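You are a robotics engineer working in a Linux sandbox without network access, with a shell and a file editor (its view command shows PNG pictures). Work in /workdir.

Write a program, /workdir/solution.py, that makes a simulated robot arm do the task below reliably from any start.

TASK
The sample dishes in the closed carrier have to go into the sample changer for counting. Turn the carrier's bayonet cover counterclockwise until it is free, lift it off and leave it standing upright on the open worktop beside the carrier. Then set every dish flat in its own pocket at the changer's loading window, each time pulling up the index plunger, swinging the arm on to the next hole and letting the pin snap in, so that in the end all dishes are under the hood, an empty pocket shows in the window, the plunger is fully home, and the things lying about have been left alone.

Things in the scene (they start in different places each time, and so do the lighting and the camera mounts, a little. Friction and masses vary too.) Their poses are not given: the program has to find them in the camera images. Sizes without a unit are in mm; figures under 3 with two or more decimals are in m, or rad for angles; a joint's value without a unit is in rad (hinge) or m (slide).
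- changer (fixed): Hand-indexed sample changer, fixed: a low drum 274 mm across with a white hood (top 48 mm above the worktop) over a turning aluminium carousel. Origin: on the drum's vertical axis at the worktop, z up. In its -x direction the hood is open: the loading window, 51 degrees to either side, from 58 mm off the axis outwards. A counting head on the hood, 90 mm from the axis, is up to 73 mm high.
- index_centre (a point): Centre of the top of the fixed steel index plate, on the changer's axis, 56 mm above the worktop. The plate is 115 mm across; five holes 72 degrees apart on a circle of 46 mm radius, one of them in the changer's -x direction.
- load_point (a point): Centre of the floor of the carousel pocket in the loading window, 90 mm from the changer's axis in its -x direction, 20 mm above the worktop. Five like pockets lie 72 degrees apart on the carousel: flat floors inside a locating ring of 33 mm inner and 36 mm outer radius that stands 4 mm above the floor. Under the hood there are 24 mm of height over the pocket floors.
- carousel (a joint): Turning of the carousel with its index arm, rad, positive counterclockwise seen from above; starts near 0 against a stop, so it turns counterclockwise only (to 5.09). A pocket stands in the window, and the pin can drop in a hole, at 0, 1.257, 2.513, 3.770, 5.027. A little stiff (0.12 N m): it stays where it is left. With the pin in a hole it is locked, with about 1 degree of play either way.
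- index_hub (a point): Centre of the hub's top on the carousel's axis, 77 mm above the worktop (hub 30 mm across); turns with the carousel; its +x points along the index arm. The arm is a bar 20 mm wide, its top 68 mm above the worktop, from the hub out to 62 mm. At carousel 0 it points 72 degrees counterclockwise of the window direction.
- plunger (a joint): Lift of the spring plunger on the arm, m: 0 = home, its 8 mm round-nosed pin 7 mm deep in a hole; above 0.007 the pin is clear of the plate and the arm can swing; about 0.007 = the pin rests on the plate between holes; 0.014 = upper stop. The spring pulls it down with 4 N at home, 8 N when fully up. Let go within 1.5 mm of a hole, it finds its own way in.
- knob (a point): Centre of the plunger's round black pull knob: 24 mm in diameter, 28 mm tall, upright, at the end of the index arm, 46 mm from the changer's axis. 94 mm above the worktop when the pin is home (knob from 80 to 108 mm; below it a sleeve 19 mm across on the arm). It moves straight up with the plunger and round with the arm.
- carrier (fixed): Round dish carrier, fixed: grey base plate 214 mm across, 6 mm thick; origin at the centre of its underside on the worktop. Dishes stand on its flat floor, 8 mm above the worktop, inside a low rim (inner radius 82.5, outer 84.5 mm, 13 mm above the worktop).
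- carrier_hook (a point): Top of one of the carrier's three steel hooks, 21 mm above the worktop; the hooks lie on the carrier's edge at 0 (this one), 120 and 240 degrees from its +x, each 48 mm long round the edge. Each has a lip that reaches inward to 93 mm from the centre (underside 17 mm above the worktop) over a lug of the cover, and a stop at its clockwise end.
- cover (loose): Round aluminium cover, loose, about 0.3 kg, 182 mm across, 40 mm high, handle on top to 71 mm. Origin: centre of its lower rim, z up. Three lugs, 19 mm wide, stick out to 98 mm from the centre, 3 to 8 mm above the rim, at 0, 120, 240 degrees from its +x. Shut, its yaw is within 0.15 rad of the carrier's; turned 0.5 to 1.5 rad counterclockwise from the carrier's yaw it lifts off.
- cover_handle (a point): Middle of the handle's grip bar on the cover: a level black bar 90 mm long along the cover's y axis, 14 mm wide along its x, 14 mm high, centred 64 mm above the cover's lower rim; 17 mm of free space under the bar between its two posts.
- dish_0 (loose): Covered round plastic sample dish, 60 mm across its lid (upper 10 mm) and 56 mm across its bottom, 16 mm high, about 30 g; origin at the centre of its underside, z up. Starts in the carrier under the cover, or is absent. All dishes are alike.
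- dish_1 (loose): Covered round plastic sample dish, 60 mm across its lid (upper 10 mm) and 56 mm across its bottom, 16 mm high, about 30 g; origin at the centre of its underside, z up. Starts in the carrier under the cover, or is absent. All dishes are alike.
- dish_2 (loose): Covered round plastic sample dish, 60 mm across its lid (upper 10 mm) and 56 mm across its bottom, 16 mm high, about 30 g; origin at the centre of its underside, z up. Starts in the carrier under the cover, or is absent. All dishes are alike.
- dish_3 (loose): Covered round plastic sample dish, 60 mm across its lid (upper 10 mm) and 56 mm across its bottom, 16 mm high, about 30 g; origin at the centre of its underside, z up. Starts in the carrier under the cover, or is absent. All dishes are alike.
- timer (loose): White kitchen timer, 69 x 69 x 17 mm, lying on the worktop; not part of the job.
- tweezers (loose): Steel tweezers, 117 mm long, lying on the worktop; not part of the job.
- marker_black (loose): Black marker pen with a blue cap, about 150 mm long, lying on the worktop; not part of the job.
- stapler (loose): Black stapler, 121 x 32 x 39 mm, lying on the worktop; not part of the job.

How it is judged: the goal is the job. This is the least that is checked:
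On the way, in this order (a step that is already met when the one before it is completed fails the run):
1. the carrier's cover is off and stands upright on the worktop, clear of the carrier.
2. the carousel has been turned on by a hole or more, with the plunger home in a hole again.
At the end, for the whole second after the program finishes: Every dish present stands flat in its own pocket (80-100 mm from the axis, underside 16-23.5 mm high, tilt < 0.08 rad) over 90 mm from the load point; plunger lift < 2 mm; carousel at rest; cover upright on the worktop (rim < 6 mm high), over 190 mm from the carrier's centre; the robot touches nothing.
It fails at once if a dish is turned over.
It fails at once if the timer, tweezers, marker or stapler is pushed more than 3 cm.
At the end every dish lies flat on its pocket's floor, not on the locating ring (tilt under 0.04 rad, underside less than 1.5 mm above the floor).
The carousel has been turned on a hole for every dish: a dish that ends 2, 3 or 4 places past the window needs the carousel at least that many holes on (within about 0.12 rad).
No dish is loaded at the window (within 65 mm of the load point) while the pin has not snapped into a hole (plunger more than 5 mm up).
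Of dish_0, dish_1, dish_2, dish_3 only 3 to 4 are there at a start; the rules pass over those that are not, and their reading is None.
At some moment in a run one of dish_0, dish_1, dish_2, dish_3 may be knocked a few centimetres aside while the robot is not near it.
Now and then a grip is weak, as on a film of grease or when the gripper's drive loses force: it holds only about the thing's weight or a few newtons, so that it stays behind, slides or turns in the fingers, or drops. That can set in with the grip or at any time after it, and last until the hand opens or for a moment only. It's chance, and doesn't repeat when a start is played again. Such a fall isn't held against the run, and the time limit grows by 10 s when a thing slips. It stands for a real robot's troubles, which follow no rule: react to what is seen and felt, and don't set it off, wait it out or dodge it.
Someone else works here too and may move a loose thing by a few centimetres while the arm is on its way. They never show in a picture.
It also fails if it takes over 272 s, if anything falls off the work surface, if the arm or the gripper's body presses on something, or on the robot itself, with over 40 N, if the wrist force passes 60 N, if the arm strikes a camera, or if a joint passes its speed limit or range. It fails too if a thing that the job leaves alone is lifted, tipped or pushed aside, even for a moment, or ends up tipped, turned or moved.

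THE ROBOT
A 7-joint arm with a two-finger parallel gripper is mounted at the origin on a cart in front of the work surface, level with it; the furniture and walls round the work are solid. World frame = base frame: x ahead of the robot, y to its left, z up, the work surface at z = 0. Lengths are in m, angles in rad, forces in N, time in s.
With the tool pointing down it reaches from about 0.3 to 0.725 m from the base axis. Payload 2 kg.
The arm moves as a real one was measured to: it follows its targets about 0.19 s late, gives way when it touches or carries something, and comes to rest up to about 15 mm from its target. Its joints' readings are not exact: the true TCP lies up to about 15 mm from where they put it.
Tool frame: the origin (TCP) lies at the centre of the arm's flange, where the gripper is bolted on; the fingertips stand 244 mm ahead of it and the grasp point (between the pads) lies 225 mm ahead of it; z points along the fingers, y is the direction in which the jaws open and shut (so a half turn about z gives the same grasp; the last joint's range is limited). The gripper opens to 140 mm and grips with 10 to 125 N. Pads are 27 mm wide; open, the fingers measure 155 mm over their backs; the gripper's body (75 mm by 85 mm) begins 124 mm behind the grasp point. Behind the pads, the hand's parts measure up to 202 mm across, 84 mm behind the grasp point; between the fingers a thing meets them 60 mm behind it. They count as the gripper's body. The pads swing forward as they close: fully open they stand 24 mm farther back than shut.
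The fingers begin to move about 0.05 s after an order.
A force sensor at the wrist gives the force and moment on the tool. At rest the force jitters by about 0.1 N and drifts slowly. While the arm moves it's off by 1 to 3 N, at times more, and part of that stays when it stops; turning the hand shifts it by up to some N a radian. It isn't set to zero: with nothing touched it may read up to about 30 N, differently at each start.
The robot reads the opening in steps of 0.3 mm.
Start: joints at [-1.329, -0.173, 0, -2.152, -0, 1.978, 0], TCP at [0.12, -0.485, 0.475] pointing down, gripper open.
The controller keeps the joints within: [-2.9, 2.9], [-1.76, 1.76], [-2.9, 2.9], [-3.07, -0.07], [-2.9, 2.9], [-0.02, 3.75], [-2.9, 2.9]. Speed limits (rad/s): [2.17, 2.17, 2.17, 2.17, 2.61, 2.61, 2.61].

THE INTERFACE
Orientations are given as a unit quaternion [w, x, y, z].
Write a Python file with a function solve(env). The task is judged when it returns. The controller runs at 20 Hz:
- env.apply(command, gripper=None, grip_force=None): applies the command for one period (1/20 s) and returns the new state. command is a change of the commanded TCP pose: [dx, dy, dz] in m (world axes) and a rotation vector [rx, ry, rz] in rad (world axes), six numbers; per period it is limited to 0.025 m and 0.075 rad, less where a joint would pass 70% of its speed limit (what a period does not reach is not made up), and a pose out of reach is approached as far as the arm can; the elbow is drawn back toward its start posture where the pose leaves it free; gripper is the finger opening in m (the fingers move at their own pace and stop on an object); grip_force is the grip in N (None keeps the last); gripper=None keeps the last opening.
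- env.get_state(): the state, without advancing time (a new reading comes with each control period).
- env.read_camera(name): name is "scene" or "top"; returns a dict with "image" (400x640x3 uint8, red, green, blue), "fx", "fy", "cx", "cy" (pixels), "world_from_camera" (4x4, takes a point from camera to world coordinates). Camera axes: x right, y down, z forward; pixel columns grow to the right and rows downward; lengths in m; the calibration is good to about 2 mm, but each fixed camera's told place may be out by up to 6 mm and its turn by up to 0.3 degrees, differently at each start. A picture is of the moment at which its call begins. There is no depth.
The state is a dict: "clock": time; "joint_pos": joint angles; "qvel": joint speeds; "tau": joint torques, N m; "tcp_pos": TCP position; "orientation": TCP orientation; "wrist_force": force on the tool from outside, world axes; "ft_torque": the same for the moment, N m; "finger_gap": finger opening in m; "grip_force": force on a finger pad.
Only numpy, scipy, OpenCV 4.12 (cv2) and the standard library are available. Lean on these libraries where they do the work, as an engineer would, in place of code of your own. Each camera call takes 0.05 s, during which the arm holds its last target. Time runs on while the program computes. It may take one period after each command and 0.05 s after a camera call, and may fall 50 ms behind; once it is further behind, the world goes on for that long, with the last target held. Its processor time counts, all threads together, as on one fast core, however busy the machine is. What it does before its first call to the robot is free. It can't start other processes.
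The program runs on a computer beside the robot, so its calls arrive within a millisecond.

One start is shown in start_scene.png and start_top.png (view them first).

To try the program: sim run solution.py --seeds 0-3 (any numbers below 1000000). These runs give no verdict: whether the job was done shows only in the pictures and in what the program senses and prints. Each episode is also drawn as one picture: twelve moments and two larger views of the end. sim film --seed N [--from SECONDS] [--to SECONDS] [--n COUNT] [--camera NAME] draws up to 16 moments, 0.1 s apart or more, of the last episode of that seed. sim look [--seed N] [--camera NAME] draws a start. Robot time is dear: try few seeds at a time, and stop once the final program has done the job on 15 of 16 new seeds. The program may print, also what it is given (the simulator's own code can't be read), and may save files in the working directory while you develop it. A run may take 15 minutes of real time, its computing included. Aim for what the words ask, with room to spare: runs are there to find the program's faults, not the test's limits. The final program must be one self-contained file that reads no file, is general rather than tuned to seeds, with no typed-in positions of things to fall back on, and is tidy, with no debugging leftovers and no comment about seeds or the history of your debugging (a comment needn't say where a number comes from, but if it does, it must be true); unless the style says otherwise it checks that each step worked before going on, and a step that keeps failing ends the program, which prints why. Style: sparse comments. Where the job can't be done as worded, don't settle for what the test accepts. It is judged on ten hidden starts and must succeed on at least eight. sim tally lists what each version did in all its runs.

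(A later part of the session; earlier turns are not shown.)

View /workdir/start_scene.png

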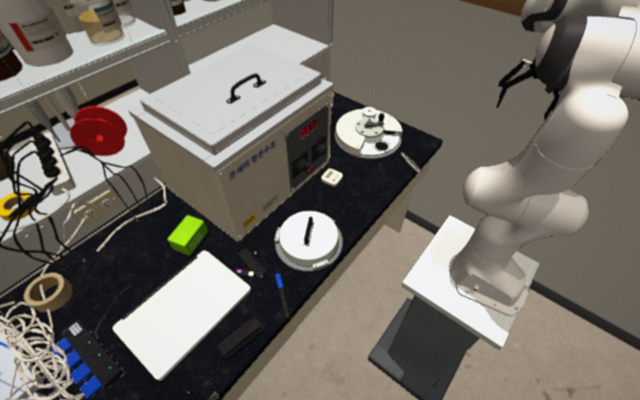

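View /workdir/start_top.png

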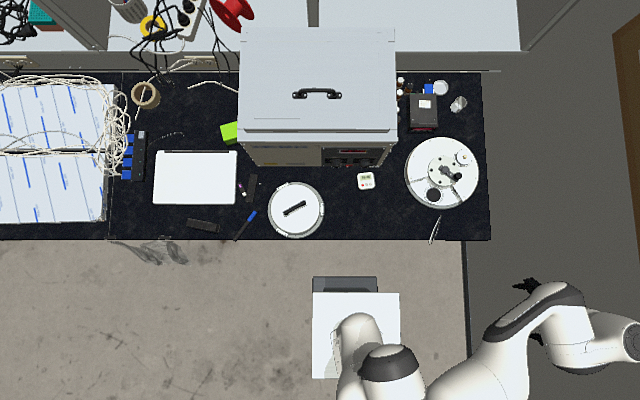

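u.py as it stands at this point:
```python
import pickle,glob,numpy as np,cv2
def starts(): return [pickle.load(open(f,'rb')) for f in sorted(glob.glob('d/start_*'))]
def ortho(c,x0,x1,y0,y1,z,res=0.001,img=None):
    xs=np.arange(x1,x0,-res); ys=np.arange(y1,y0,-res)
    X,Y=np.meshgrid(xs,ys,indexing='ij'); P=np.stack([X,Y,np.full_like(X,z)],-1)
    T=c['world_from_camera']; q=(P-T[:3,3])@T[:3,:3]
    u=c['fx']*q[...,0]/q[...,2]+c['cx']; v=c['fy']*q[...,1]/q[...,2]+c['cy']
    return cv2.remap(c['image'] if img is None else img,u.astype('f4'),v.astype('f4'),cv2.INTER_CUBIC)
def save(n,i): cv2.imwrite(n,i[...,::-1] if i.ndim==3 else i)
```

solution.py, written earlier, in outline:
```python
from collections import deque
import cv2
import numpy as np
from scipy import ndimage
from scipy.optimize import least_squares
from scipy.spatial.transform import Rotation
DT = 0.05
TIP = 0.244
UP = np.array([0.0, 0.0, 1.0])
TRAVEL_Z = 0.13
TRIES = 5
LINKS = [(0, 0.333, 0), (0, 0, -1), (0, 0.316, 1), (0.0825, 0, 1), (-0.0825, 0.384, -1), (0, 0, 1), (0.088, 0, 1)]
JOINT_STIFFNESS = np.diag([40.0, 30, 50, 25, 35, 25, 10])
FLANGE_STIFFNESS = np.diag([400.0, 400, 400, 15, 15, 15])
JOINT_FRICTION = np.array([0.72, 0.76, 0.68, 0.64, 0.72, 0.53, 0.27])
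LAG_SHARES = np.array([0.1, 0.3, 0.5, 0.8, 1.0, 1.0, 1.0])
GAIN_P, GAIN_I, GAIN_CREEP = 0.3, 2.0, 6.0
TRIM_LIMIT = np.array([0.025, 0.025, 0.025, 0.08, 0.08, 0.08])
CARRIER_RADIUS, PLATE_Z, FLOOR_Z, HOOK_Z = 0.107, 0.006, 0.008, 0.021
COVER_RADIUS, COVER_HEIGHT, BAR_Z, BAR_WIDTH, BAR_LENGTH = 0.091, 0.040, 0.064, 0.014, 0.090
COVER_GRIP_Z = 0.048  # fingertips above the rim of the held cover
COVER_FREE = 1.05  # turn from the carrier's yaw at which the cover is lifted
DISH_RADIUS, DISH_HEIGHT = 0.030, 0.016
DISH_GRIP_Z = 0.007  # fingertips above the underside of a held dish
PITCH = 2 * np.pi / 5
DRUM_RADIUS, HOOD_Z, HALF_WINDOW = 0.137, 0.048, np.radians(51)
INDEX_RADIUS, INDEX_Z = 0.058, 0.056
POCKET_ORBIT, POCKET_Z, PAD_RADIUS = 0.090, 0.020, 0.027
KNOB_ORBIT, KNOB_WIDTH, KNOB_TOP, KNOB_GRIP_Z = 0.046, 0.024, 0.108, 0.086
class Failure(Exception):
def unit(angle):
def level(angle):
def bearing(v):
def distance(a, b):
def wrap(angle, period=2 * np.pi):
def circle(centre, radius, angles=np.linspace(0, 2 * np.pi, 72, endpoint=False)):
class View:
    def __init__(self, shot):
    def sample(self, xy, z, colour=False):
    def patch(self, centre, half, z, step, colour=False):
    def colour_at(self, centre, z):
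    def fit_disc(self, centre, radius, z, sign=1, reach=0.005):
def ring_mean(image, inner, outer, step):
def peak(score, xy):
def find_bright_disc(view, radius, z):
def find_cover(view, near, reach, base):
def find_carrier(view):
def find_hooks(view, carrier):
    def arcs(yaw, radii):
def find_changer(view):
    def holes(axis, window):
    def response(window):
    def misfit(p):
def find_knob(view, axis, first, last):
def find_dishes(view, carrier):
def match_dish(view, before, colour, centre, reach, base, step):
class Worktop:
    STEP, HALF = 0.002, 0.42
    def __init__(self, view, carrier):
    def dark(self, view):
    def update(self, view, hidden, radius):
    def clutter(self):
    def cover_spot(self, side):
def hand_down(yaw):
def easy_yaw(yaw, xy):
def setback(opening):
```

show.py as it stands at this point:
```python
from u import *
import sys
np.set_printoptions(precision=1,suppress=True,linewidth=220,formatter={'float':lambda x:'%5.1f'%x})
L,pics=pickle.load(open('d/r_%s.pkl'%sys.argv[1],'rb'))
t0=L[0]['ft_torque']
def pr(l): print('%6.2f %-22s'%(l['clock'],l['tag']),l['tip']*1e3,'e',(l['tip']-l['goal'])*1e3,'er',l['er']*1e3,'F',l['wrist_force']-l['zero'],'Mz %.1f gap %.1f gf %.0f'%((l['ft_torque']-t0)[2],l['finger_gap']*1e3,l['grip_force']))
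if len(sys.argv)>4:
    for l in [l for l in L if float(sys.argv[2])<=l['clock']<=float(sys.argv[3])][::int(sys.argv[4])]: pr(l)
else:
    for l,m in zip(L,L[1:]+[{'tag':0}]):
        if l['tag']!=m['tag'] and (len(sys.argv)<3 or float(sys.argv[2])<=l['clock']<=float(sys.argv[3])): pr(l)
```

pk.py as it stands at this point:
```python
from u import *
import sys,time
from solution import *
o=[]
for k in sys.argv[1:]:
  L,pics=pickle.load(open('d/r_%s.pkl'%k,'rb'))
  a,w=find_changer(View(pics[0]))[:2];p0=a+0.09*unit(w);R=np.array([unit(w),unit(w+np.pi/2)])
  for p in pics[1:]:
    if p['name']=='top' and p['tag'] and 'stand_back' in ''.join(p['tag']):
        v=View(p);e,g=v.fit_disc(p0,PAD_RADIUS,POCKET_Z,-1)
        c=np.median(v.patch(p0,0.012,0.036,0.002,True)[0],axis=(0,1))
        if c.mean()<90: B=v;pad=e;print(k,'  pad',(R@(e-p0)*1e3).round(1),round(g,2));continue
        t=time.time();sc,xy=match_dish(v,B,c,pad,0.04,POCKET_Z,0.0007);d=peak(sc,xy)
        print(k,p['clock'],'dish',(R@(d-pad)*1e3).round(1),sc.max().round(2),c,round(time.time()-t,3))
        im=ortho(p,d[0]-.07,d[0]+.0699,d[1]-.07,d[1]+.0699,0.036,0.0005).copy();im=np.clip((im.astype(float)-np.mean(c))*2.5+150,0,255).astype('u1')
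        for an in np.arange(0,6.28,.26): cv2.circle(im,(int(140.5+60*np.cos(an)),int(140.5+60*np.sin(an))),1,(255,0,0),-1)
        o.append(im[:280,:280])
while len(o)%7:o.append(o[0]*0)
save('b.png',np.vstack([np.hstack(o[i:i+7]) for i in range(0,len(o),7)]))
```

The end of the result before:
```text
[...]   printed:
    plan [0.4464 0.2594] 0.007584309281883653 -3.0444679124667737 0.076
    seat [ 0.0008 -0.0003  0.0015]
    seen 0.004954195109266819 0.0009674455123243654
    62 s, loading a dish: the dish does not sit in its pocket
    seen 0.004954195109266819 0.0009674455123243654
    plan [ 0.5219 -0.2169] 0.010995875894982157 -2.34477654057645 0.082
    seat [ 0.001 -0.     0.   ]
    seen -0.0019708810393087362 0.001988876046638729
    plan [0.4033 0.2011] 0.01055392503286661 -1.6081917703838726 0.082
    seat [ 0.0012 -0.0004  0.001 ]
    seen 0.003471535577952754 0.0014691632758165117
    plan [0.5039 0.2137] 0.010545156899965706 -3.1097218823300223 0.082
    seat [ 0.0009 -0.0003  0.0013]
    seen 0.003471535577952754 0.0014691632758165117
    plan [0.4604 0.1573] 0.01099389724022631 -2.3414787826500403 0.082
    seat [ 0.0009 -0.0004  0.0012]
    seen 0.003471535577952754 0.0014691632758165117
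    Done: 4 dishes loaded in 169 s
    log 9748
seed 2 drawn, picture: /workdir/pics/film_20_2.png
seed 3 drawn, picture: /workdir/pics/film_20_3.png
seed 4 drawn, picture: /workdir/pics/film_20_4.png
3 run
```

```bash
cd /workdir; cat > pk.py <<'E'
from u import *
import sys,time
from solution import *
o=[]
for k in sys.argv[1:]:
  L,pics=pickle.load(open('d/r_%s.pkl'%k,'rb'))
  a,w=find_changer(View(pics[0]))[:2];p0=a+0.09*unit(w);R=np.array([unit(w),unit(w+np.pi/2)]);last=-9
  for p in pics[1:]:
    if p['name']=='top' and p['tag'] and 'stand_back' in ''.join(p['tag']):
        if p['clock']-last<2: continue
        last=p['clock']
        v=View(p);e,g=v.fit_disc(p0,PAD_RADIUS,POCKET_Z,-1)
        c=np.median(v.patch(p0,0.012,0.036,0.002,True)[0],axis=(0,1))
        if c.mean()<90: B=v;pad=e;continue
        sc,xy=match_dish(v,B,c,pad,0.04,POCKET_Z,0.0007);d=peak(sc,xy)
        im=ortho(p,pad[0]-.056,pad[0]+.0559,pad[1]-.056,pad[1]+.0559,0.036,0.0004).copy();im=np.clip((im.astype(float)-np.mean(c))*1.5+170,0,255).astype('u1')
        for an in np.arange(0,6.28,.26): cv2.circle(im,(int(140.5+75*np.cos(an)-(d-pad)[1]/.0004),int(140.5+75*np.sin(an)-(d-pad)[0]/.0004)),1,(255,0,0),-1)
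        cv2.putText(im,'%s %.0f %s %.2f'%(k,p['clock'],(R@(d-pad)*1e3).round(1),sc.max()),(3,14),0,.55,(0,0,255),2)
        o.append(im[:280,:280])
while len(o)%7:o.append(o[0]*0)
save('b.png',np.vstack([np.hstack(o[i:i+7]) for i in range(0,len(o),7)]))
E
python3 pk.py 0369 0111 9748; python3 show.py 0111 140 160
```

View /workdir/b.png

```text
140.03 let_go:550/open        [357.2  13.9 133.5] e [ -3.9   3.7   0.6] er [  3.8   3.3  -2.4] F [ -0.1   0.3  -0.4] Mz 0.0 gap 87.8 gf 0
140.33 let_go:551/rise        [361.8   8.6 132.8] e [  0.7  -1.5  -0.3] er [ -3.1  -3.7   7.2] F [  0.6  -0.6  -0.1] Mz -0.0 gap 87.8 gf 0
140.63 stand_back:560/move    [361.0  14.4 132.1] e [  6.5  -3.1  -1.0] er [ -2.5  -5.1  -0.6] F [ -0.1  -0.1   0.1] Mz -0.0 gap 87.8 gf 0
142.43 pick:844/move          [478.3 -225.3 113.3] e [ -4.1   4.6   0.6] er [  8.5   6.5   2.5] F [  0.5  -1.5  -2.0] Mz -0.0 gap 81.8 gf 0
143.28 pick:846/lower         [481.8 -230.6  56.5] e [ -0.6  -0.7   7.8] er [  2.1  -2.5   0.1] F [ -1.1   1.0   0.3] Mz -0.0 gap 81.8 gf 0
143.68 pick:848/settle        [483.1 -230.8  48.9] e [  0.6  -1.0   0.2] er [  1.4  -1.0   1.0] F [ -1.0   1.7   1.9] Mz -0.0 gap 81.8 gf 0
144.58 pick:849/lower         [482.7 -230.2  29.8] e [  0.3  -0.4   3.3] er [  1.0   0.3   0.7] F [  0.3  -0.5  -0.8] Mz -0.0 gap 81.8 gf 0
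144.78 pick:851/settle        [482.3 -230.0  27.1] e [ -0.2  -0.1   0.6] er [ -0.2  -1.5   0.7] F [  0.0  -0.6  -0.3] Mz -0.0 gap 81.8 gf 0
145.43 pick:852/close         [483.2 -230.2  27.5] e [  0.7  -0.3   1.0] er [ -0.4   1.7   1.2] F [ -0.4  -0.1   2.0] Mz -0.0 gap 57.2 gf 21
146.28 pick:855/move          [485.5 -230.1  88.8] e [  3.1  -0.2  -9.0] er [ -1.6   7.7  -4.5] F [  0.6   0.8  -1.6] Mz -0.0 gap 57.2 gf 21
146.58 place:863/move         [481.1 -230.8  97.1] e [  5.9  -1.4  -0.6] er [  1.1   5.8  10.0] F [ -0.7  -0.4  -0.5] Mz -0.0 gap 57.2 gf 21
147.38 place:864/lower        [472.8 -228.6  47.8] e [ -2.5   0.9   6.2] er [ -0.3  -4.9   0.3] F [  0.0   1.3   0.4] Mz -0.0 gap 57.2 gf 21
147.73 place:866/move         [476.1 -230.6  38.6] e [ -7.9   3.7   2.1] er [  0.2  -4.7  -0.5] F [ -0.1  -0.9  -0.6] Mz -0.0 gap 57.2 gf 21
148.93 place:867/settle       [483.7 -234.3  36.0] e [ -0.3  -0.1  -0.5] er [  0.2  -1.6   0.3] F [  0.9  -1.2   0.4] Mz -0.0 gap 52.8 gf 1
149.23 place:869/probe        [485.4 -235.1  37.9] e [  1.4  -0.9   5.8] er [  2.4   3.6   0.4] F [ -1.0   0.5   3.5] Mz -0.0 gap 0.0 gf 2
149.58 place:871/open         [487.2 -235.9  38.5] e [  1.8  -0.8   0.6] er [  3.2   6.3   0.6] F [ -0.3   0.1  -0.6] Mz -0.0 gap 72.0 gf 0
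150.58 place:872/rise         [487.8 -234.8 125.1] e [  2.4   0.3  -7.6] er [ -1.3   5.7  -0.1] F [  0.2   0.3   0.1] Mz -0.0 gap 73.9 gf 0
152.28 stand_back:560/move    [361.0  10.7 132.5] e [  6.5  -6.9  -0.5] er [ -2.3  -3.2  -7.7] F [ -0.8   0.1  -0.1] Mz -0.0 gap 73.9 gf 0
152.48 let_go:550/open        [357.0  13.8 133.2] e [ -4.0   3.1   0.7] er [  1.0   2.1  -6.8] F [  0.1   0.3  -0.1] Mz -0.0 gap 87.8 gf 0
152.78 let_go:551/rise        [361.5   9.5 132.2] e [  0.5  -1.2  -0.9] er [ -7.2  -4.8   5.3] F [ -0.3  -0.8  -0.6] Mz -0.0 gap 87.8 gf 0
153.08 stand_back:560/move    [360.9  15.5 131.8] e [  6.4  -2.1  -1.2] er [ -4.5  -5.2  -1.2] F [ -0.1   0.7   0.2] Mz -0.0 gap 87.8 gf 0
154.88 pick:844/move          [477.4 -234.2 113.2] e [ -4.1   5.5   0.5] er [  6.3   6.6   4.0] F [ -0.4  -1.4   0.3] Mz -0.0 gap 81.8 gf 0
155.73 pick:846/lower         [481.0 -240.0  56.4] e [ -0.5  -0.3   7.7] er [  0.7  -2.5   0.3] F [  0.0   1.5  -1.1] Mz -0.0 gap 81.8 gf 0
156.13 pick:848/settle        [482.2 -240.4  48.7] e [  0.6  -0.7   0.0] er [  0.6  -1.1   0.9] F [  0.7   0.7   0.5] Mz -0.0 gap 81.8 gf 0
157.03 pick:849/lower         [481.9 -239.9  29.8] e [  0.3  -0.2   3.3] er [  0.4   0.5   0.7] F [ -0.3  -0.2  -0.8] Mz -0.0 gap 81.8 gf 0
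157.23 pick:851/settle        [481.4 -239.7  27.1] e [ -0.1   0.1   0.6] er [ -0.8  -1.3   0.8] F [ -0.4   0.2  -0.5] Mz -0.0 gap 81.8 gf 0
157.88 pick:852/close         [482.3 -239.6  27.5] e [  0.7   0.2   1.0] er [ -1.3   1.5   0.9] F [  0.2   0.3   0.4] Mz -0.0 gap 58.5 gf 6
158.48 pick:855/move          [483.9 -240.6  55.4] e [  2.3  -0.8 -28.2] er [ -1.7   1.3  -3.6] F [ -0.1  -0.3  -0.9] Mz -0.0 gap 0.3 gf 0
158.73 let_go:550/open        [486.9 -241.4  69.7] e [  3.1  -0.8  14.3] er [  3.2  14.2  -2.8] F [  0.7  -0.4   2.2] Mz -0.0 gap 39.8 gf 0
159.63 let_go:551/rise        [485.5 -240.5 118.0] e [  1.6   0.1 -14.7] er [ -1.2   3.2  -3.0] F [ -1.2   0.4  -1.8] Mz -0.0 gap 40.1 gf 0
```

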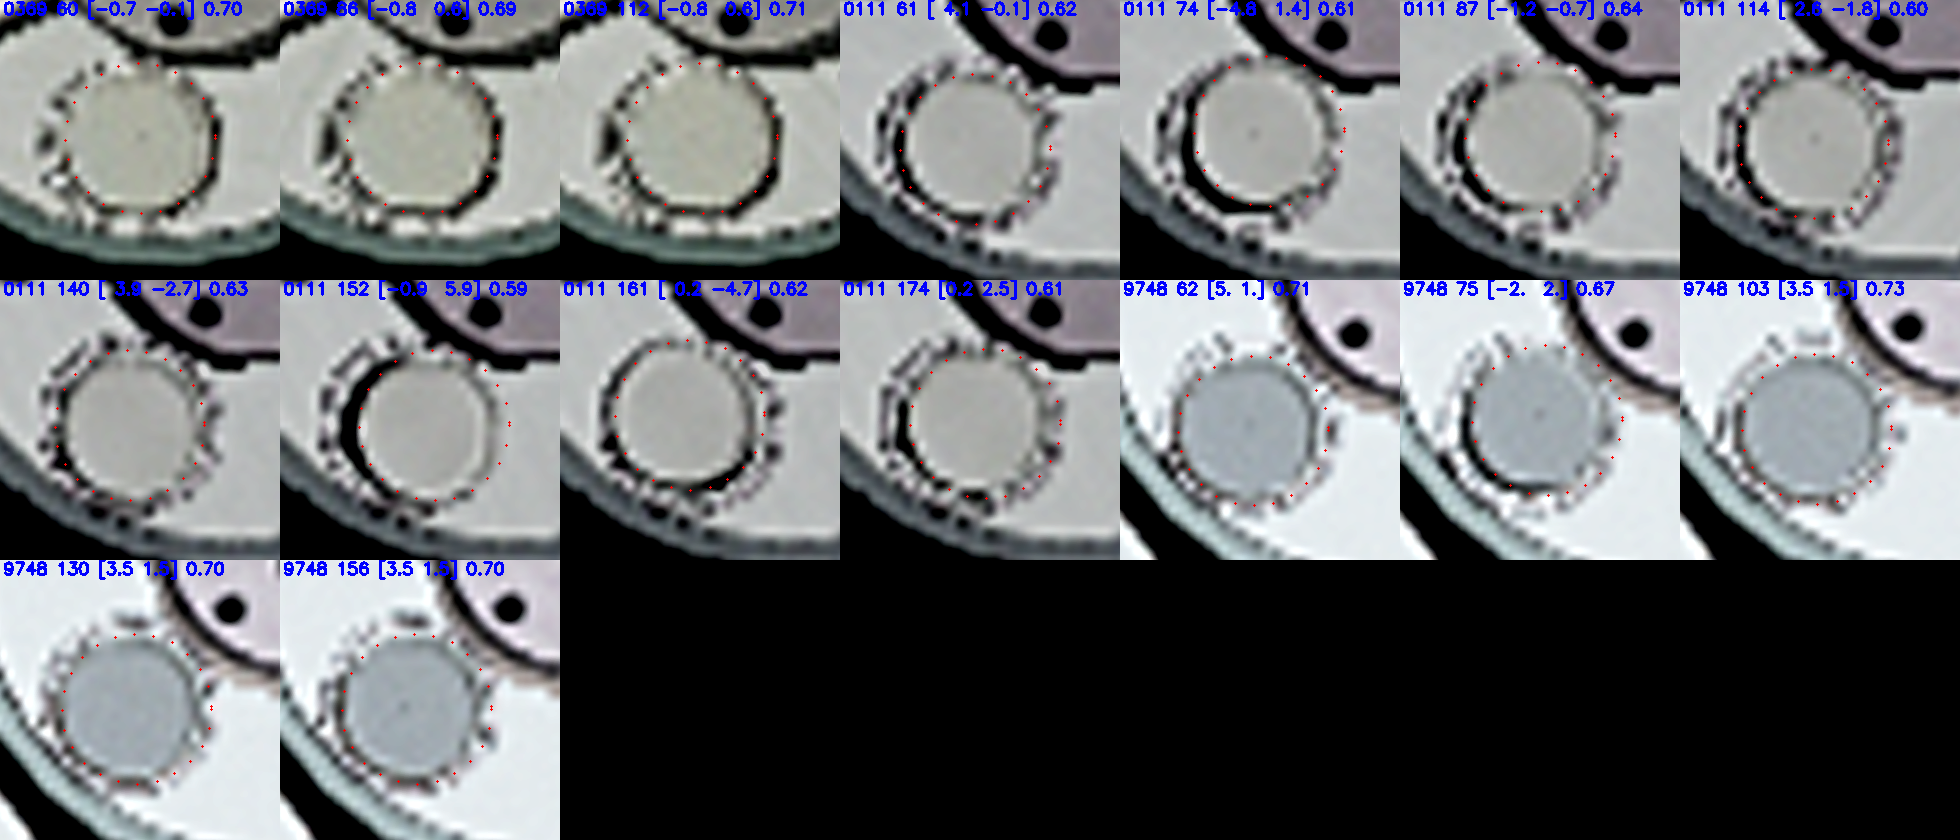

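```bash
cd /workdir; python3 show.py 0111 147.5 149.3 2;python3 show.py 0111 157.2 158.5 1; python3 -c "
from u import *
from solution import *
o=[]
for k in ['0369','0111','9748','8151']:
  L,pics=pickle.load(open('d/r_%s.pkl'%k,'rb'))
  c=find_carrier(View(pics[0]));a,w=find_changer(View(pics[0]));p0=a+.09*unit(w)
  T=[p for p in pics if p['name']=='top']
  def crop(p,xy,z):
    q=(np.r_[xy,z]-p['world_from_camera'][:3,3])@p['world_from_camera'][:3,:3];u=int(p['fx']*q[0]/q[2]+p['cx']);v=int(p['fy']*q[1]/q[2]+p['cy'])
    return cv2.resize(p['image'][v-15:v+16,u-15:u+16],None,fx=12,fy=12,interpolation=cv2.INTER_NEAREST)
  p=[p for p in T if p['clock']>35][0];d=find_dishes(View(p),c)
  F=[p for p in T if View(p).colour_at(p0,.03).mean()>100 and 'stand_back' in str(p['tag'])]
  o.append(np.hstack([crop(p,d[0],.024),crop(p,d[1],.024),crop(p,p0,.03),crop(F[0],p0,.03),crop(F[-1],p0,.03)]))
save('a.png',np.vstack(o))
"
```

View /workdir/a.png

```text
147.53 place:866/move         [472.6 -228.4  39.2] e [ -6.1   2.9  -0.4] er [ -1.7  -8.8  -0.0] F [  0.5  -1.5  -1.6] Mz -0.0 gap 57.2 gf 21
147.63 place:866/move         [473.3 -228.9  38.0] e [ -9.0   4.4   0.5] er [ -1.5  -8.2  -0.3] F [ -0.2  -0.7  -0.8] Mz -0.0 gap 57.2 gf 21
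147.73 place:866/move         [476.1 -230.6  38.6] e [ -7.9   3.7   2.1] er [  0.2  -4.7  -0.5] F [ -0.1  -0.9  -0.6] Mz -0.0 gap 57.2 gf 21
147.83 place:867/settle       [479.2 -232.4  38.7] e [ -4.9   1.9   2.2] er [  1.4  -2.4  -0.2] F [  0.2  -0.6  -0.5] Mz -0.0 gap 57.2 gf 21
147.93 place:867/settle       [481.2 -233.5  37.9] e [ -2.8   0.7   1.4] er [  1.6  -2.1   0.0] F [  0.6  -1.5  -0.6] Mz -0.0 gap 57.2 gf 21
148.03 place:867/settle       [482.3 -233.9  36.6] e [ -1.7   0.4   0.1] er [  0.9  -3.0   0.1] F [  0.4  -0.7  -1.1] Mz -0.0 gap 57.2 gf 21
148.13 place:867/settle       [482.8 -233.9  35.6] e [ -1.2   0.3  -1.0] er [  0.0  -4.0  -0.1] F [  0.2  -0.4  -1.1] Mz -0.0 gap 57.2 gf 21
148.23 place:867/settle       [482.9 -234.0  35.2] e [ -1.1   0.3  -1.3] er [ -0.3  -4.3  -0.1] F [  0.9  -0.7  -0.8] Mz -0.0 gap 57.2 gf 21
148.33 place:867/settle       [483.0 -234.1  35.3] e [ -1.0   0.2  -1.2] er [ -0.2  -3.9   0.1] F [  0.6  -0.6  -0.9] Mz -0.0 gap 57.2 gf 21
148.43 place:867/settle       [483.0 -234.1  35.3] e [ -1.0   0.1  -1.2] er [ -0.2  -3.7   0.3] F [  0.3  -0.8  -0.8] Mz -0.0 gap 57.2 gf 21
148.53 place:867/settle       [483.0 -234.1  35.3] e [ -1.0   0.2  -1.2] er [ -0.3  -3.7   0.3] F [  0.6  -1.1  -0.9] Mz -0.0 gap 57.2 gf 21
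148.63 place:867/settle       [483.1 -234.1  35.3] e [ -0.9   0.2  -1.2] er [ -0.4  -3.5   0.2] F [  0.3  -1.0  -0.9] Mz -0.0 gap 57.2 gf 21
148.73 place:867/settle       [483.2 -234.0  35.3] e [ -0.8   0.2  -1.2] er [ -0.3  -3.1   0.1] F [  0.4  -0.7  -0.5] Mz -0.0 gap 57.2 gf 20
148.83 place:867/settle       [483.3 -234.0  35.3] e [ -0.7   0.2  -1.2] er [ -0.4  -3.0   0.1] F [  0.7  -0.7  -0.6] Mz -0.0 gap 58.5 gf 5
148.93 place:867/settle       [483.7 -234.3  36.0] e [ -0.3  -0.1  -0.5] er [  0.2  -1.6   0.3] F [  0.9  -1.2   0.4] Mz -0.0 gap 52.8 gf 1
149.03 place:869/probe        [485.0 -235.2  38.5] e [  1.0  -0.9   3.5] er [  2.2   2.8   0.8] F [ -0.1  -0.1   0.4] Mz -0.0 gap 16.4 gf 0
149.13 place:869/probe        [485.3 -235.2  38.3] e [  1.3  -0.9   4.7] er [  2.4   3.5   0.6] F [ -0.3  -0.2  -0.4] Mz -0.0 gap 0.0 gf 0
149.23 place:869/probe        [485.4 -235.1  37.9] e [  1.4  -0.9   5.8] er [  2.4   3.6   0.4] F [ -1.0   0.5   3.5] Mz -0.0 gap 0.0 gf 2
157.23 pick:851/settle        [481.4 -239.7  27.1] e [ -0.1   0.1   0.6] er [ -0.8  -1.3   0.8] F [ -0.4   0.2  -0.5] Mz -0.0 gap 81.8 gf 0
157.28 pick:852/close         [481.5 -239.6  27.1] e [ -0.0   0.1   0.6] er [ -0.9  -1.1   0.8] F [ -0.3   0.3  -0.1] Mz -0.0 gap 81.8 gf 0
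157.33 pick:852/close         [481.7 -239.7  27.1] e [  0.1   0.1   0.6] er [ -0.9  -0.6   0.8] F [ -0.1   0.2  -0.7] Mz -0.0 gap 77.1 gf 0
157.38 pick:852/close         [481.9 -239.7  27.2] e [  0.4   0.0   0.7] er [ -0.7   0.0   0.8] F [  0.0   0.0  -0.3] Mz -0.0 gap 72.0 gf 0
157.43 pick:852/close         [482.0 -239.8  27.2] e [  0.5  -0.1   0.7] er [ -0.6   0.5   0.8] F [  0.3  -0.0  -0.1] Mz -0.0 gap 67.0 gf 0
157.48 pick:852/close         [482.1 -239.8  27.2] e [  0.6  -0.1   0.7] er [ -0.6   0.7   0.9] F [  0.1   0.2  -0.2] Mz -0.0 gap 62.3 gf 0
157.53 pick:852/close         [482.4 -239.7  27.5] e [  0.8   0.0   1.0] er [ -0.6   1.3   0.6] F [  1.0   1.4   0.4] Mz -0.1 gap 57.5 gf 17
157.58 pick:852/close         [482.5 -239.5  27.6] e [  1.0   0.3   1.1] er [ -0.6   1.5   0.2] F [  0.0   0.4  -0.2] Mz -0.0 gap 57.2 gf 21
157.63 pick:852/close         [482.5 -239.4  27.5] e [  1.0   0.4   1.1] er [ -0.8   1.5   0.1] F [ -0.0   0.0   1.2] Mz -0.0 gap 57.2 gf 21
157.68 pick:852/close         [482.5 -239.4  27.5] e [  1.0   0.3   1.1] er [ -0.9   1.5   0.2] F [  0.4   0.3   0.8] Mz -0.0 gap 57.2 gf 21
157.73 pick:852/close         [482.5 -239.4  27.5] e [  0.9   0.3   1.0] er [ -1.0   1.6   0.3] F [  0.2   0.3   1.4] Mz -0.0 gap 57.2 gf 21
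157.78 pick:852/close         [482.4 -239.5  27.5] e [  0.9   0.3   1.0] er [ -1.1   1.6   0.5] F [  0.3  -0.2   0.1] Mz -0.0 gap 58.1 gf 10
157.83 pick:852/close         [482.3 -239.5  27.5] e [  0.8   0.2   1.0] er [ -1.2   1.5   0.7] F [  0.3   0.1   0.5] Mz -0.0 gap 58.5 gf 7
157.88 pick:852/close         [482.3 -239.6  27.5] e [  0.7   0.2   1.0] er [ -1.3   1.5   0.9] F [  0.2   0.3   0.4] Mz -0.0 gap 58.5 gf 6
157.93 pick:855/move          [482.3 -239.6  27.4] e [  0.7   0.2   0.3] er [ -1.5   1.6   1.0] F [ -0.2   0.1   0.2] Mz -0.0 gap 58.5 gf 6
157.98 pick:855/move          [482.2 -239.6  27.4] e [  0.7   0.2  -1.5] er [ -1.6   1.6   1.1] F [ -0.1  -0.3   0.2] Mz -0.0 gap 58.5 gf 6
158.03 pick:855/move          [482.2 -239.6  27.4] e [  0.7   0.2  -4.4] er [ -1.6   1.6   1.1] F [  0.1  -0.3   0.1] Mz -0.0 gap 58.5 gf 6
158.08 pick:855/move          [482.3 -239.6  27.5] e [  0.7   0.2  -8.3] er [ -1.5   1.7   0.8] F [ -0.2  -0.2  -0.6] Mz -0.0 gap 58.5 gf 6
158.13 pick:855/move          [482.4 -239.7  27.7] e [  0.8   0.1 -13.0] er [ -1.1   1.9   0.3] F [ -0.4   0.1  -1.2] Mz -0.0 gap 58.5 gf 6
158.18 pick:855/move          [482.6 -239.9  28.4] e [  1.1  -0.1 -17.9] er [ -0.2   2.7  -0.6] F [ -0.4  -0.1  -1.4] Mz -0.0 gap 58.5 gf 6
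158.23 pick:855/move          [482.8 -240.0  29.8] e [  1.3  -0.3 -22.5] er [  0.3   3.0  -1.4] F [ -0.2  -0.2  -1.2] Mz -0.0 gap 58.5 gf 5
158.28 pick:855/move          [482.8 -240.0  32.4] e [  1.3  -0.3 -26.4] er [  0.1   2.4  -2.1] F [  0.2  -0.3  -1.0] Mz -0.0 gap 58.5 gf 3
158.33 pick:855/move          [482.9 -240.1  36.4] e [  1.3  -0.3 -29.0] er [ -0.3   1.5  -2.7] F [  0.3  -0.8  -1.9] Mz -0.0 gap 51.8 gf 0
158.38 pick:855/move          [483.1 -240.2  41.7] e [  1.5  -0.4 -30.1] er [ -1.0   0.9  -3.0] F [  1.6  -0.1  -1.0] Mz -0.0 gap 31.6 gf 0
158.43 pick:855/move          [483.4 -240.4  48.1] e [  1.9  -0.6 -29.8] er [ -1.4   0.8  -3.3] F [  0.3  -0.1  -1.5] Mz -0.0 gap 11.4 gf 0
158.48 pick:855/move          [483.9 -240.6  55.4] e [  2.3  -0.8 -28.2] er [ -1.7   1.3  -3.6] F [ -0.1  -0.3  -0.9] Mz -0.0 gap 0.3 gf 0
```

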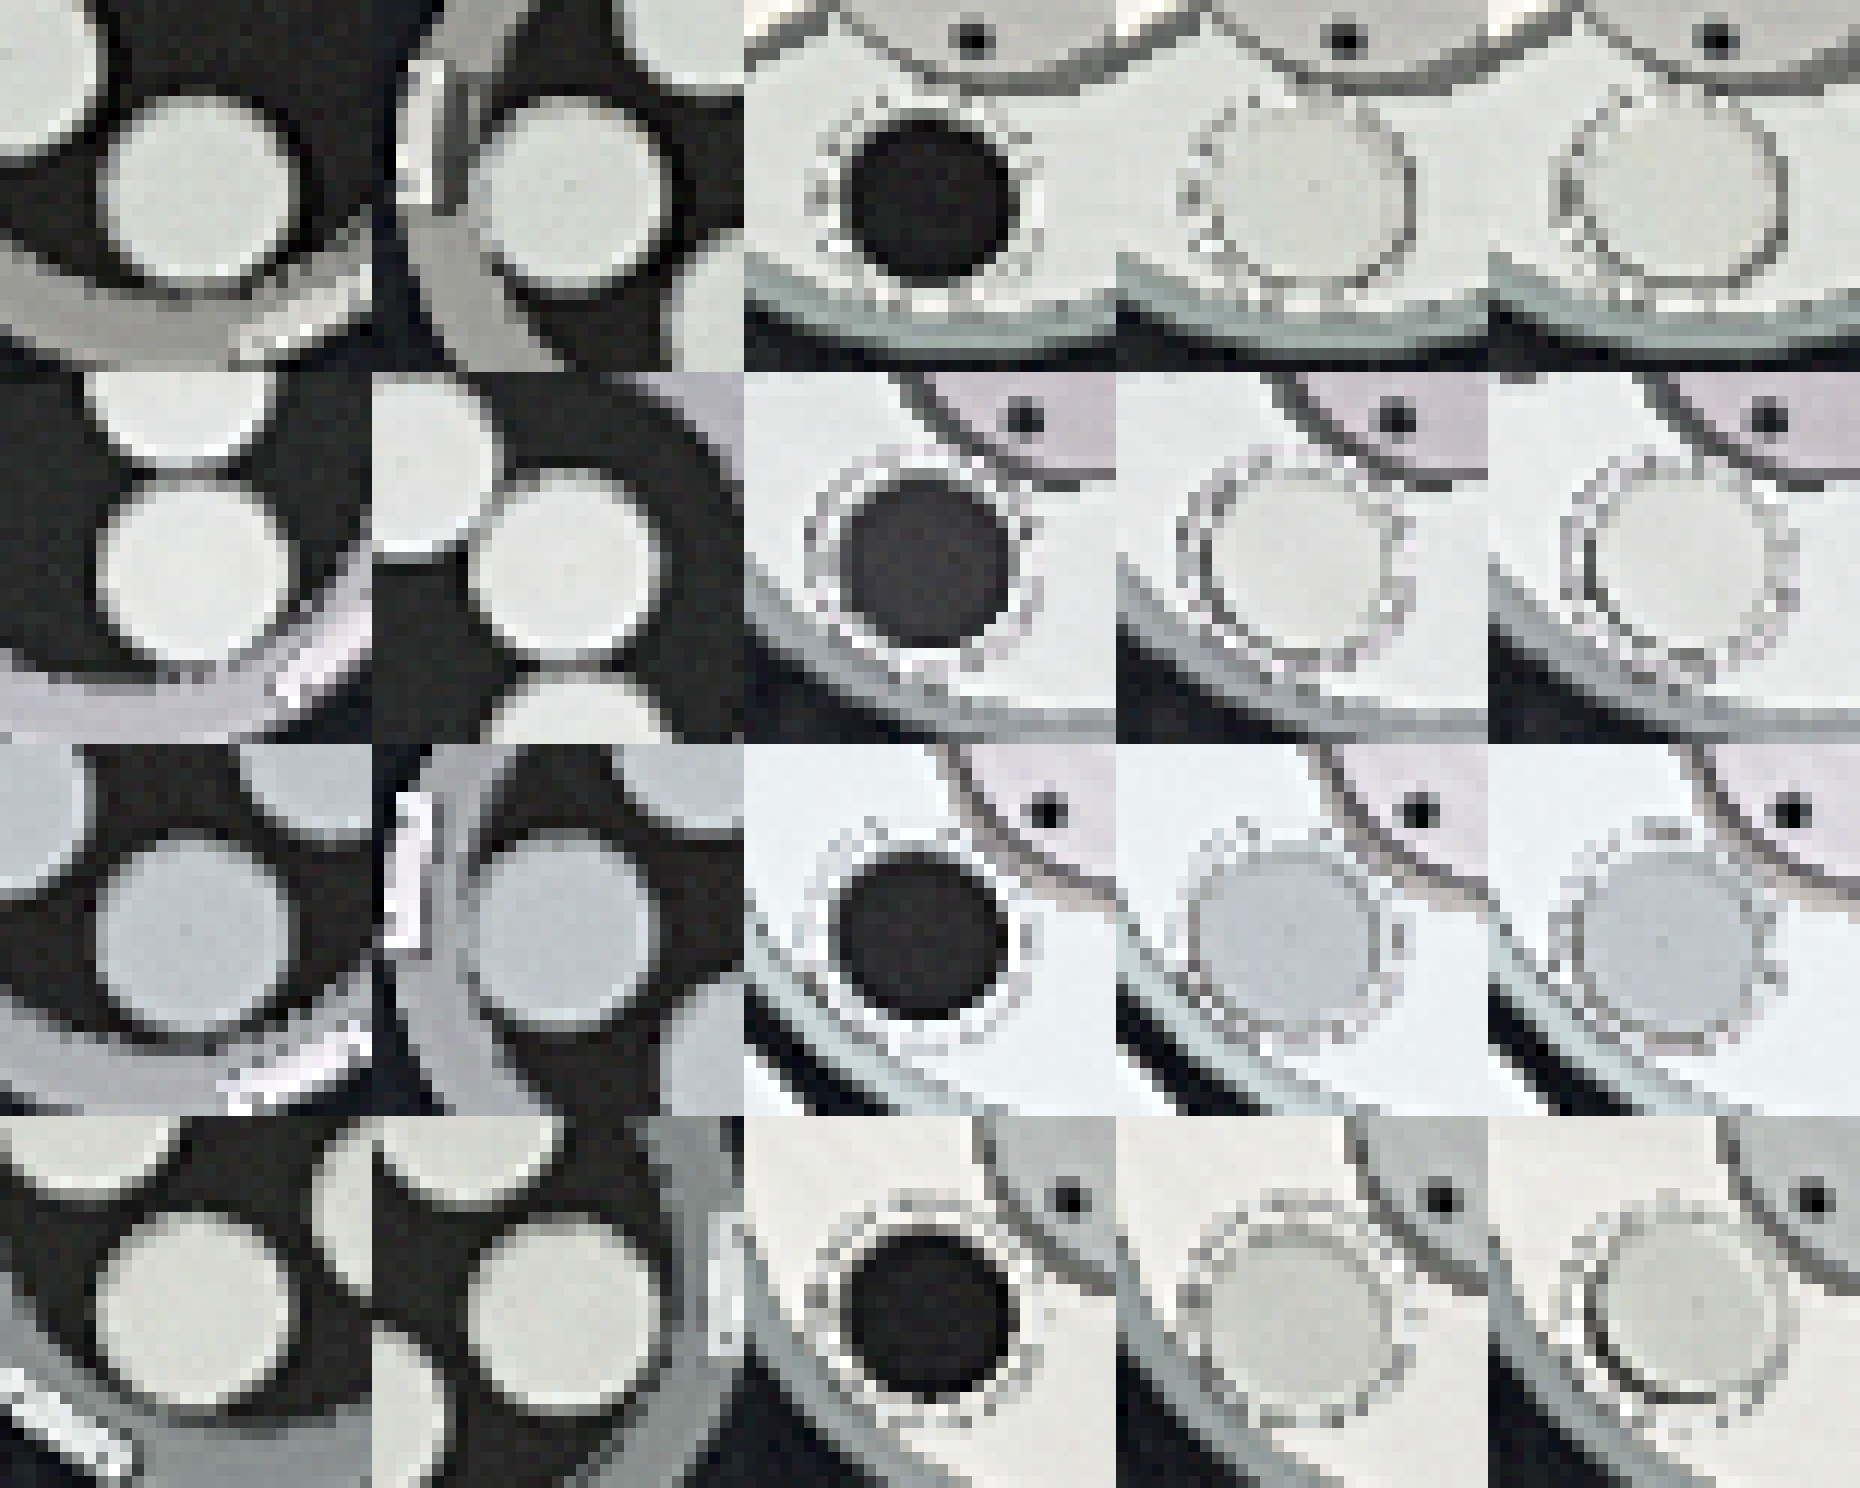

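```bash
cd /workdir; cat > t4.py <<'E'
from u import *
import sys
from solution import *
np.set_printoptions(precision=1,suppress=True,linewidth=250,formatter={'float':lambda x:'%4.1f'%x})
def md(view,before,colour,centre,beta,cap,side,reach=.02,base=POCKET_Z,step=.0007):
    now, xy = view.patch(centre, reach + 0.04, base + DISH_HEIGHT, step, colour=True)
    old=before.sample(xy, base + DISH_HEIGHT, colour=True)
    changed = np.minimum(distance(now, old) / cap, 1)
    unlike = np.minimum(distance(now, colour+beta*(old-before.colour_at(centre,base))) / cap, 1)
    n = round(0.04 / step)
    grid = np.moveaxis(np.mgrid[-n:n + 1, -n:n + 1], 0, -1) * step
    slant = (view.eye[:2] - centre) / (view.eye[2] - base)
    top = distance(grid, 0) < DISH_RADIUS
    outline = top | (distance(grid, 0.010 * slant) < DISH_RADIUS) | (distance(grid, DISH_HEIGHT * slant) < 0.028)
    if not side: outline=top
    score = (cv2.filter2D(changed.astype(np.float32), -1, outline / outline.sum())- cv2.filter2D(unlike.astype(np.float32), -1, top / outline.sum()))
    return peak(np.where(distance(xy, centre) < reach, score, -1), xy)
for k in sys.argv[1:]:
  L,pics=pickle.load(open('d/r_%s.pkl'%k,'rb'))
  a,w=find_changer(View(pics[0]))[:2];p0=a+0.09*unit(w);R=np.array([unit(w),unit(w+np.pi/2)]);last=-9
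  for p in pics[1:]:
    if p['name']=='top' and p['tag'] and 'stand_back' in ''.join(p['tag']):
        if p['clock']-last<2: continue
        last=p['clock']
        v=View(p);e,g=v.fit_disc(p0,PAD_RADIUS,POCKET_Z,-1)
        c=v.colour_at(p0,.036)
        if c.mean()<90: B=v;pad=e;continue
        g,xy=v.patch(pad,.027,.036,.001);b=B.sample(xy,.036);m=distance(xy,pad)<.026
        print(k,'%3.0f'%last,'b %.2f'%((np.median(g[m&(b>170)])-np.median(g[m&(b<80)]))/(np.median(b[m&(b>170)])-np.median(b[m&(b<80)]))),*[R@(md(v,B,c,pad,*a)-pad)*1e3 for a in [(0,40,1),(.05,40,1),(.09,40,1),(.13,40,1),(.09,20,1),(.09,80,1),(.09,40,0),(.09,20,0)]])
E
python3 t4.py 0369 0111 9748 8151 2753 2>/dev/null
```

```text
0369  60 b -0.13 [-0.7 -0.1] [-0.7 -0.1] [ 0.0  0.0] [-0.1  0.7] [ 0.0  0.0] [ 0.0  0.0] [ 1.7 -1.8] [ 1.7 -1.8]
0369  86 b -0.13 [-0.8  0.6] [-0.1  0.7] [-0.1  0.7] [-0.1  0.7] [-0.1  0.7] [-0.1  0.7] [ 1.6 -1.2] [ 1.7 -1.8]
0369 112 b -0.08 [-0.8  0.6] [-0.8  0.6] [-0.1  0.7] [-0.1  0.7] [-0.1  0.7] [-0.8  0.6] [ 0.9 -1.3] [ 1.6 -1.2]
0111  61 b -0.23 [ 4.1 -0.1] [ 5.0 -0.4] [ 5.0 -0.4] [ 5.0 -0.4] [ 5.0 -0.4] [ 3.8 -1.1] [ 5.8 -3.2] [ 5.8 -3.2]
0111  74 b 0.01 [-4.8  1.4] [-4.8  1.4] [-4.4  0.8] [-4.4  0.8] [-4.4  0.8] [-4.8  1.4] [-1.9  0.5] [-1.6 -0.1]
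0111  87 b -0.20 [-1.2 -0.7] [-0.9 -1.3] [-0.2 -2.5] [ 1.4 -2.4] [ 1.4 -2.4] [-0.9 -1.3] [ 4.6 -3.9] [ 4.6 -3.9]
0111 114 b -0.19 [ 2.6 -1.8] [ 3.5 -2.0] [ 2.9 -2.4] [ 3.3 -3.0] [ 3.5 -2.0] [ 2.9 -2.4] [ 4.8 -2.9] [ 4.5 -2.3]
0111 140 b -0.15 [ 3.9 -2.7] [ 4.5 -2.3] [ 5.1 -2.0] [ 5.1 -2.0] [ 5.4 -1.0] [ 3.9 -2.7] [ 5.5 -4.2] [ 5.5 -4.2]
0111 152 b -0.00 [-0.9  5.9] [-0.9  5.9] [-0.9  5.9] [ 2.0  3.5] [ 1.4  3.2] [-0.9  5.9] [ 1.8  1.0] [ 2.2  0.4]
0111 161 b -0.08 [ 0.2 -4.7] [ 1.5 -5.6] [ 2.1 -5.2] [ 2.4 -5.8] [ 2.1 -5.2] [ 0.5 -5.3] [ 2.1 -5.2] [ 5.3 -6.7]
0111 174 b -0.20 [ 0.2  2.5] [ 3.1  0.1] [ 3.5 -0.5] [ 3.1  0.1] [ 2.2  0.4] [-0.4  2.2] [ 4.6 -3.9] [ 2.2  0.4]
9748  62 b 0.05 [ 5.0  1.0] [ 4.0  1.0] [ 3.5  1.5] [ 4.0  1.0] [ 3.5  1.5] [ 4.0  1.0] [ 3.0  1.0] [ 2.5  1.5]
9748  75 b 0.02 [-2.0  2.0] [-2.0  2.0] [-2.5  1.5] [-3.0  1.0] [-2.5  0.5] [-2.5  1.5] [-1.0  0.0] [-1.0  0.0]
9748 103 b -0.03 [ 3.5  1.5] [ 2.5  1.5] [ 2.5  1.5] [ 2.5  1.5] [ 2.0 -3.0] [ 3.0  1.0] [ 2.5  1.5] [ 2.5 -3.5]
9748 130 b -0.02 [ 3.5  1.5] [ 3.0  2.0] [ 3.0  2.0] [ 3.0  2.0] [ 3.0  2.0] [ 3.0  1.0] [ 2.5  1.5] [ 7.9 -3.0]
9748 156 b -0.06 [ 3.5  1.5] [ 3.0  1.0] [ 2.5  0.5] [ 2.5  0.5] [ 2.5  0.5] [ 2.5  0.5] [ 1.5  0.5] [ 2.0  1.0]
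8151  58 b 0.05 [ 5.9  0.3] [ 4.9  1.2] [ 4.4  1.7] [ 4.4  1.7] [ 4.4  1.7] [ 4.9  1.2] [ 4.4  1.7] [ 4.4  1.7]
8151  91 b 0.10 [-4.1  1.8] [-4.1  1.8] [-4.1  1.8] [-4.6  2.2] [-3.6  2.3] [-4.6  2.2] [-0.1  2.0] [-0.1  2.0]
8151 120 b 0.09 [-4.5  0.3] [-4.9 -0.3] [-4.9 -0.3] [-4.9 -0.3] [-4.9 -0.3] [-4.5  0.3] [-0.5  0.5] [-0.1  1.0]
8151 149 b 0.08 [-3.5  1.3] [-4.1  1.8] [-4.1  1.8] [-4.1  1.8] [-3.6  3.3] [-4.0  0.8] [-0.7  3.4] [-0.7  3.4]
2753  64 b -0.04 [-4.9  1.4] [-4.9  1.4] [-2.1 -3.5] [-2.1 -3.5] [-2.1 -3.5] [-4.2  0.7] [-0.7 -6.3] [-0.7 -6.3]
2753  91 b -0.05 [-4.9  1.4] [-4.9  1.4] [-2.8 -3.5] [-2.8 -3.5] [-2.1 -3.5] [-4.9  1.4] [-1.4 -5.6] [-0.7 -6.3]
2753 119 b -0.02 [-4.9  0.7] [-5.6  0.7] [-2.8 -2.8] [-2.8 -3.5] [-2.8 -2.8] [-4.9  1.4] [-1.4 -5.6] [-1.4 -5.6]
```

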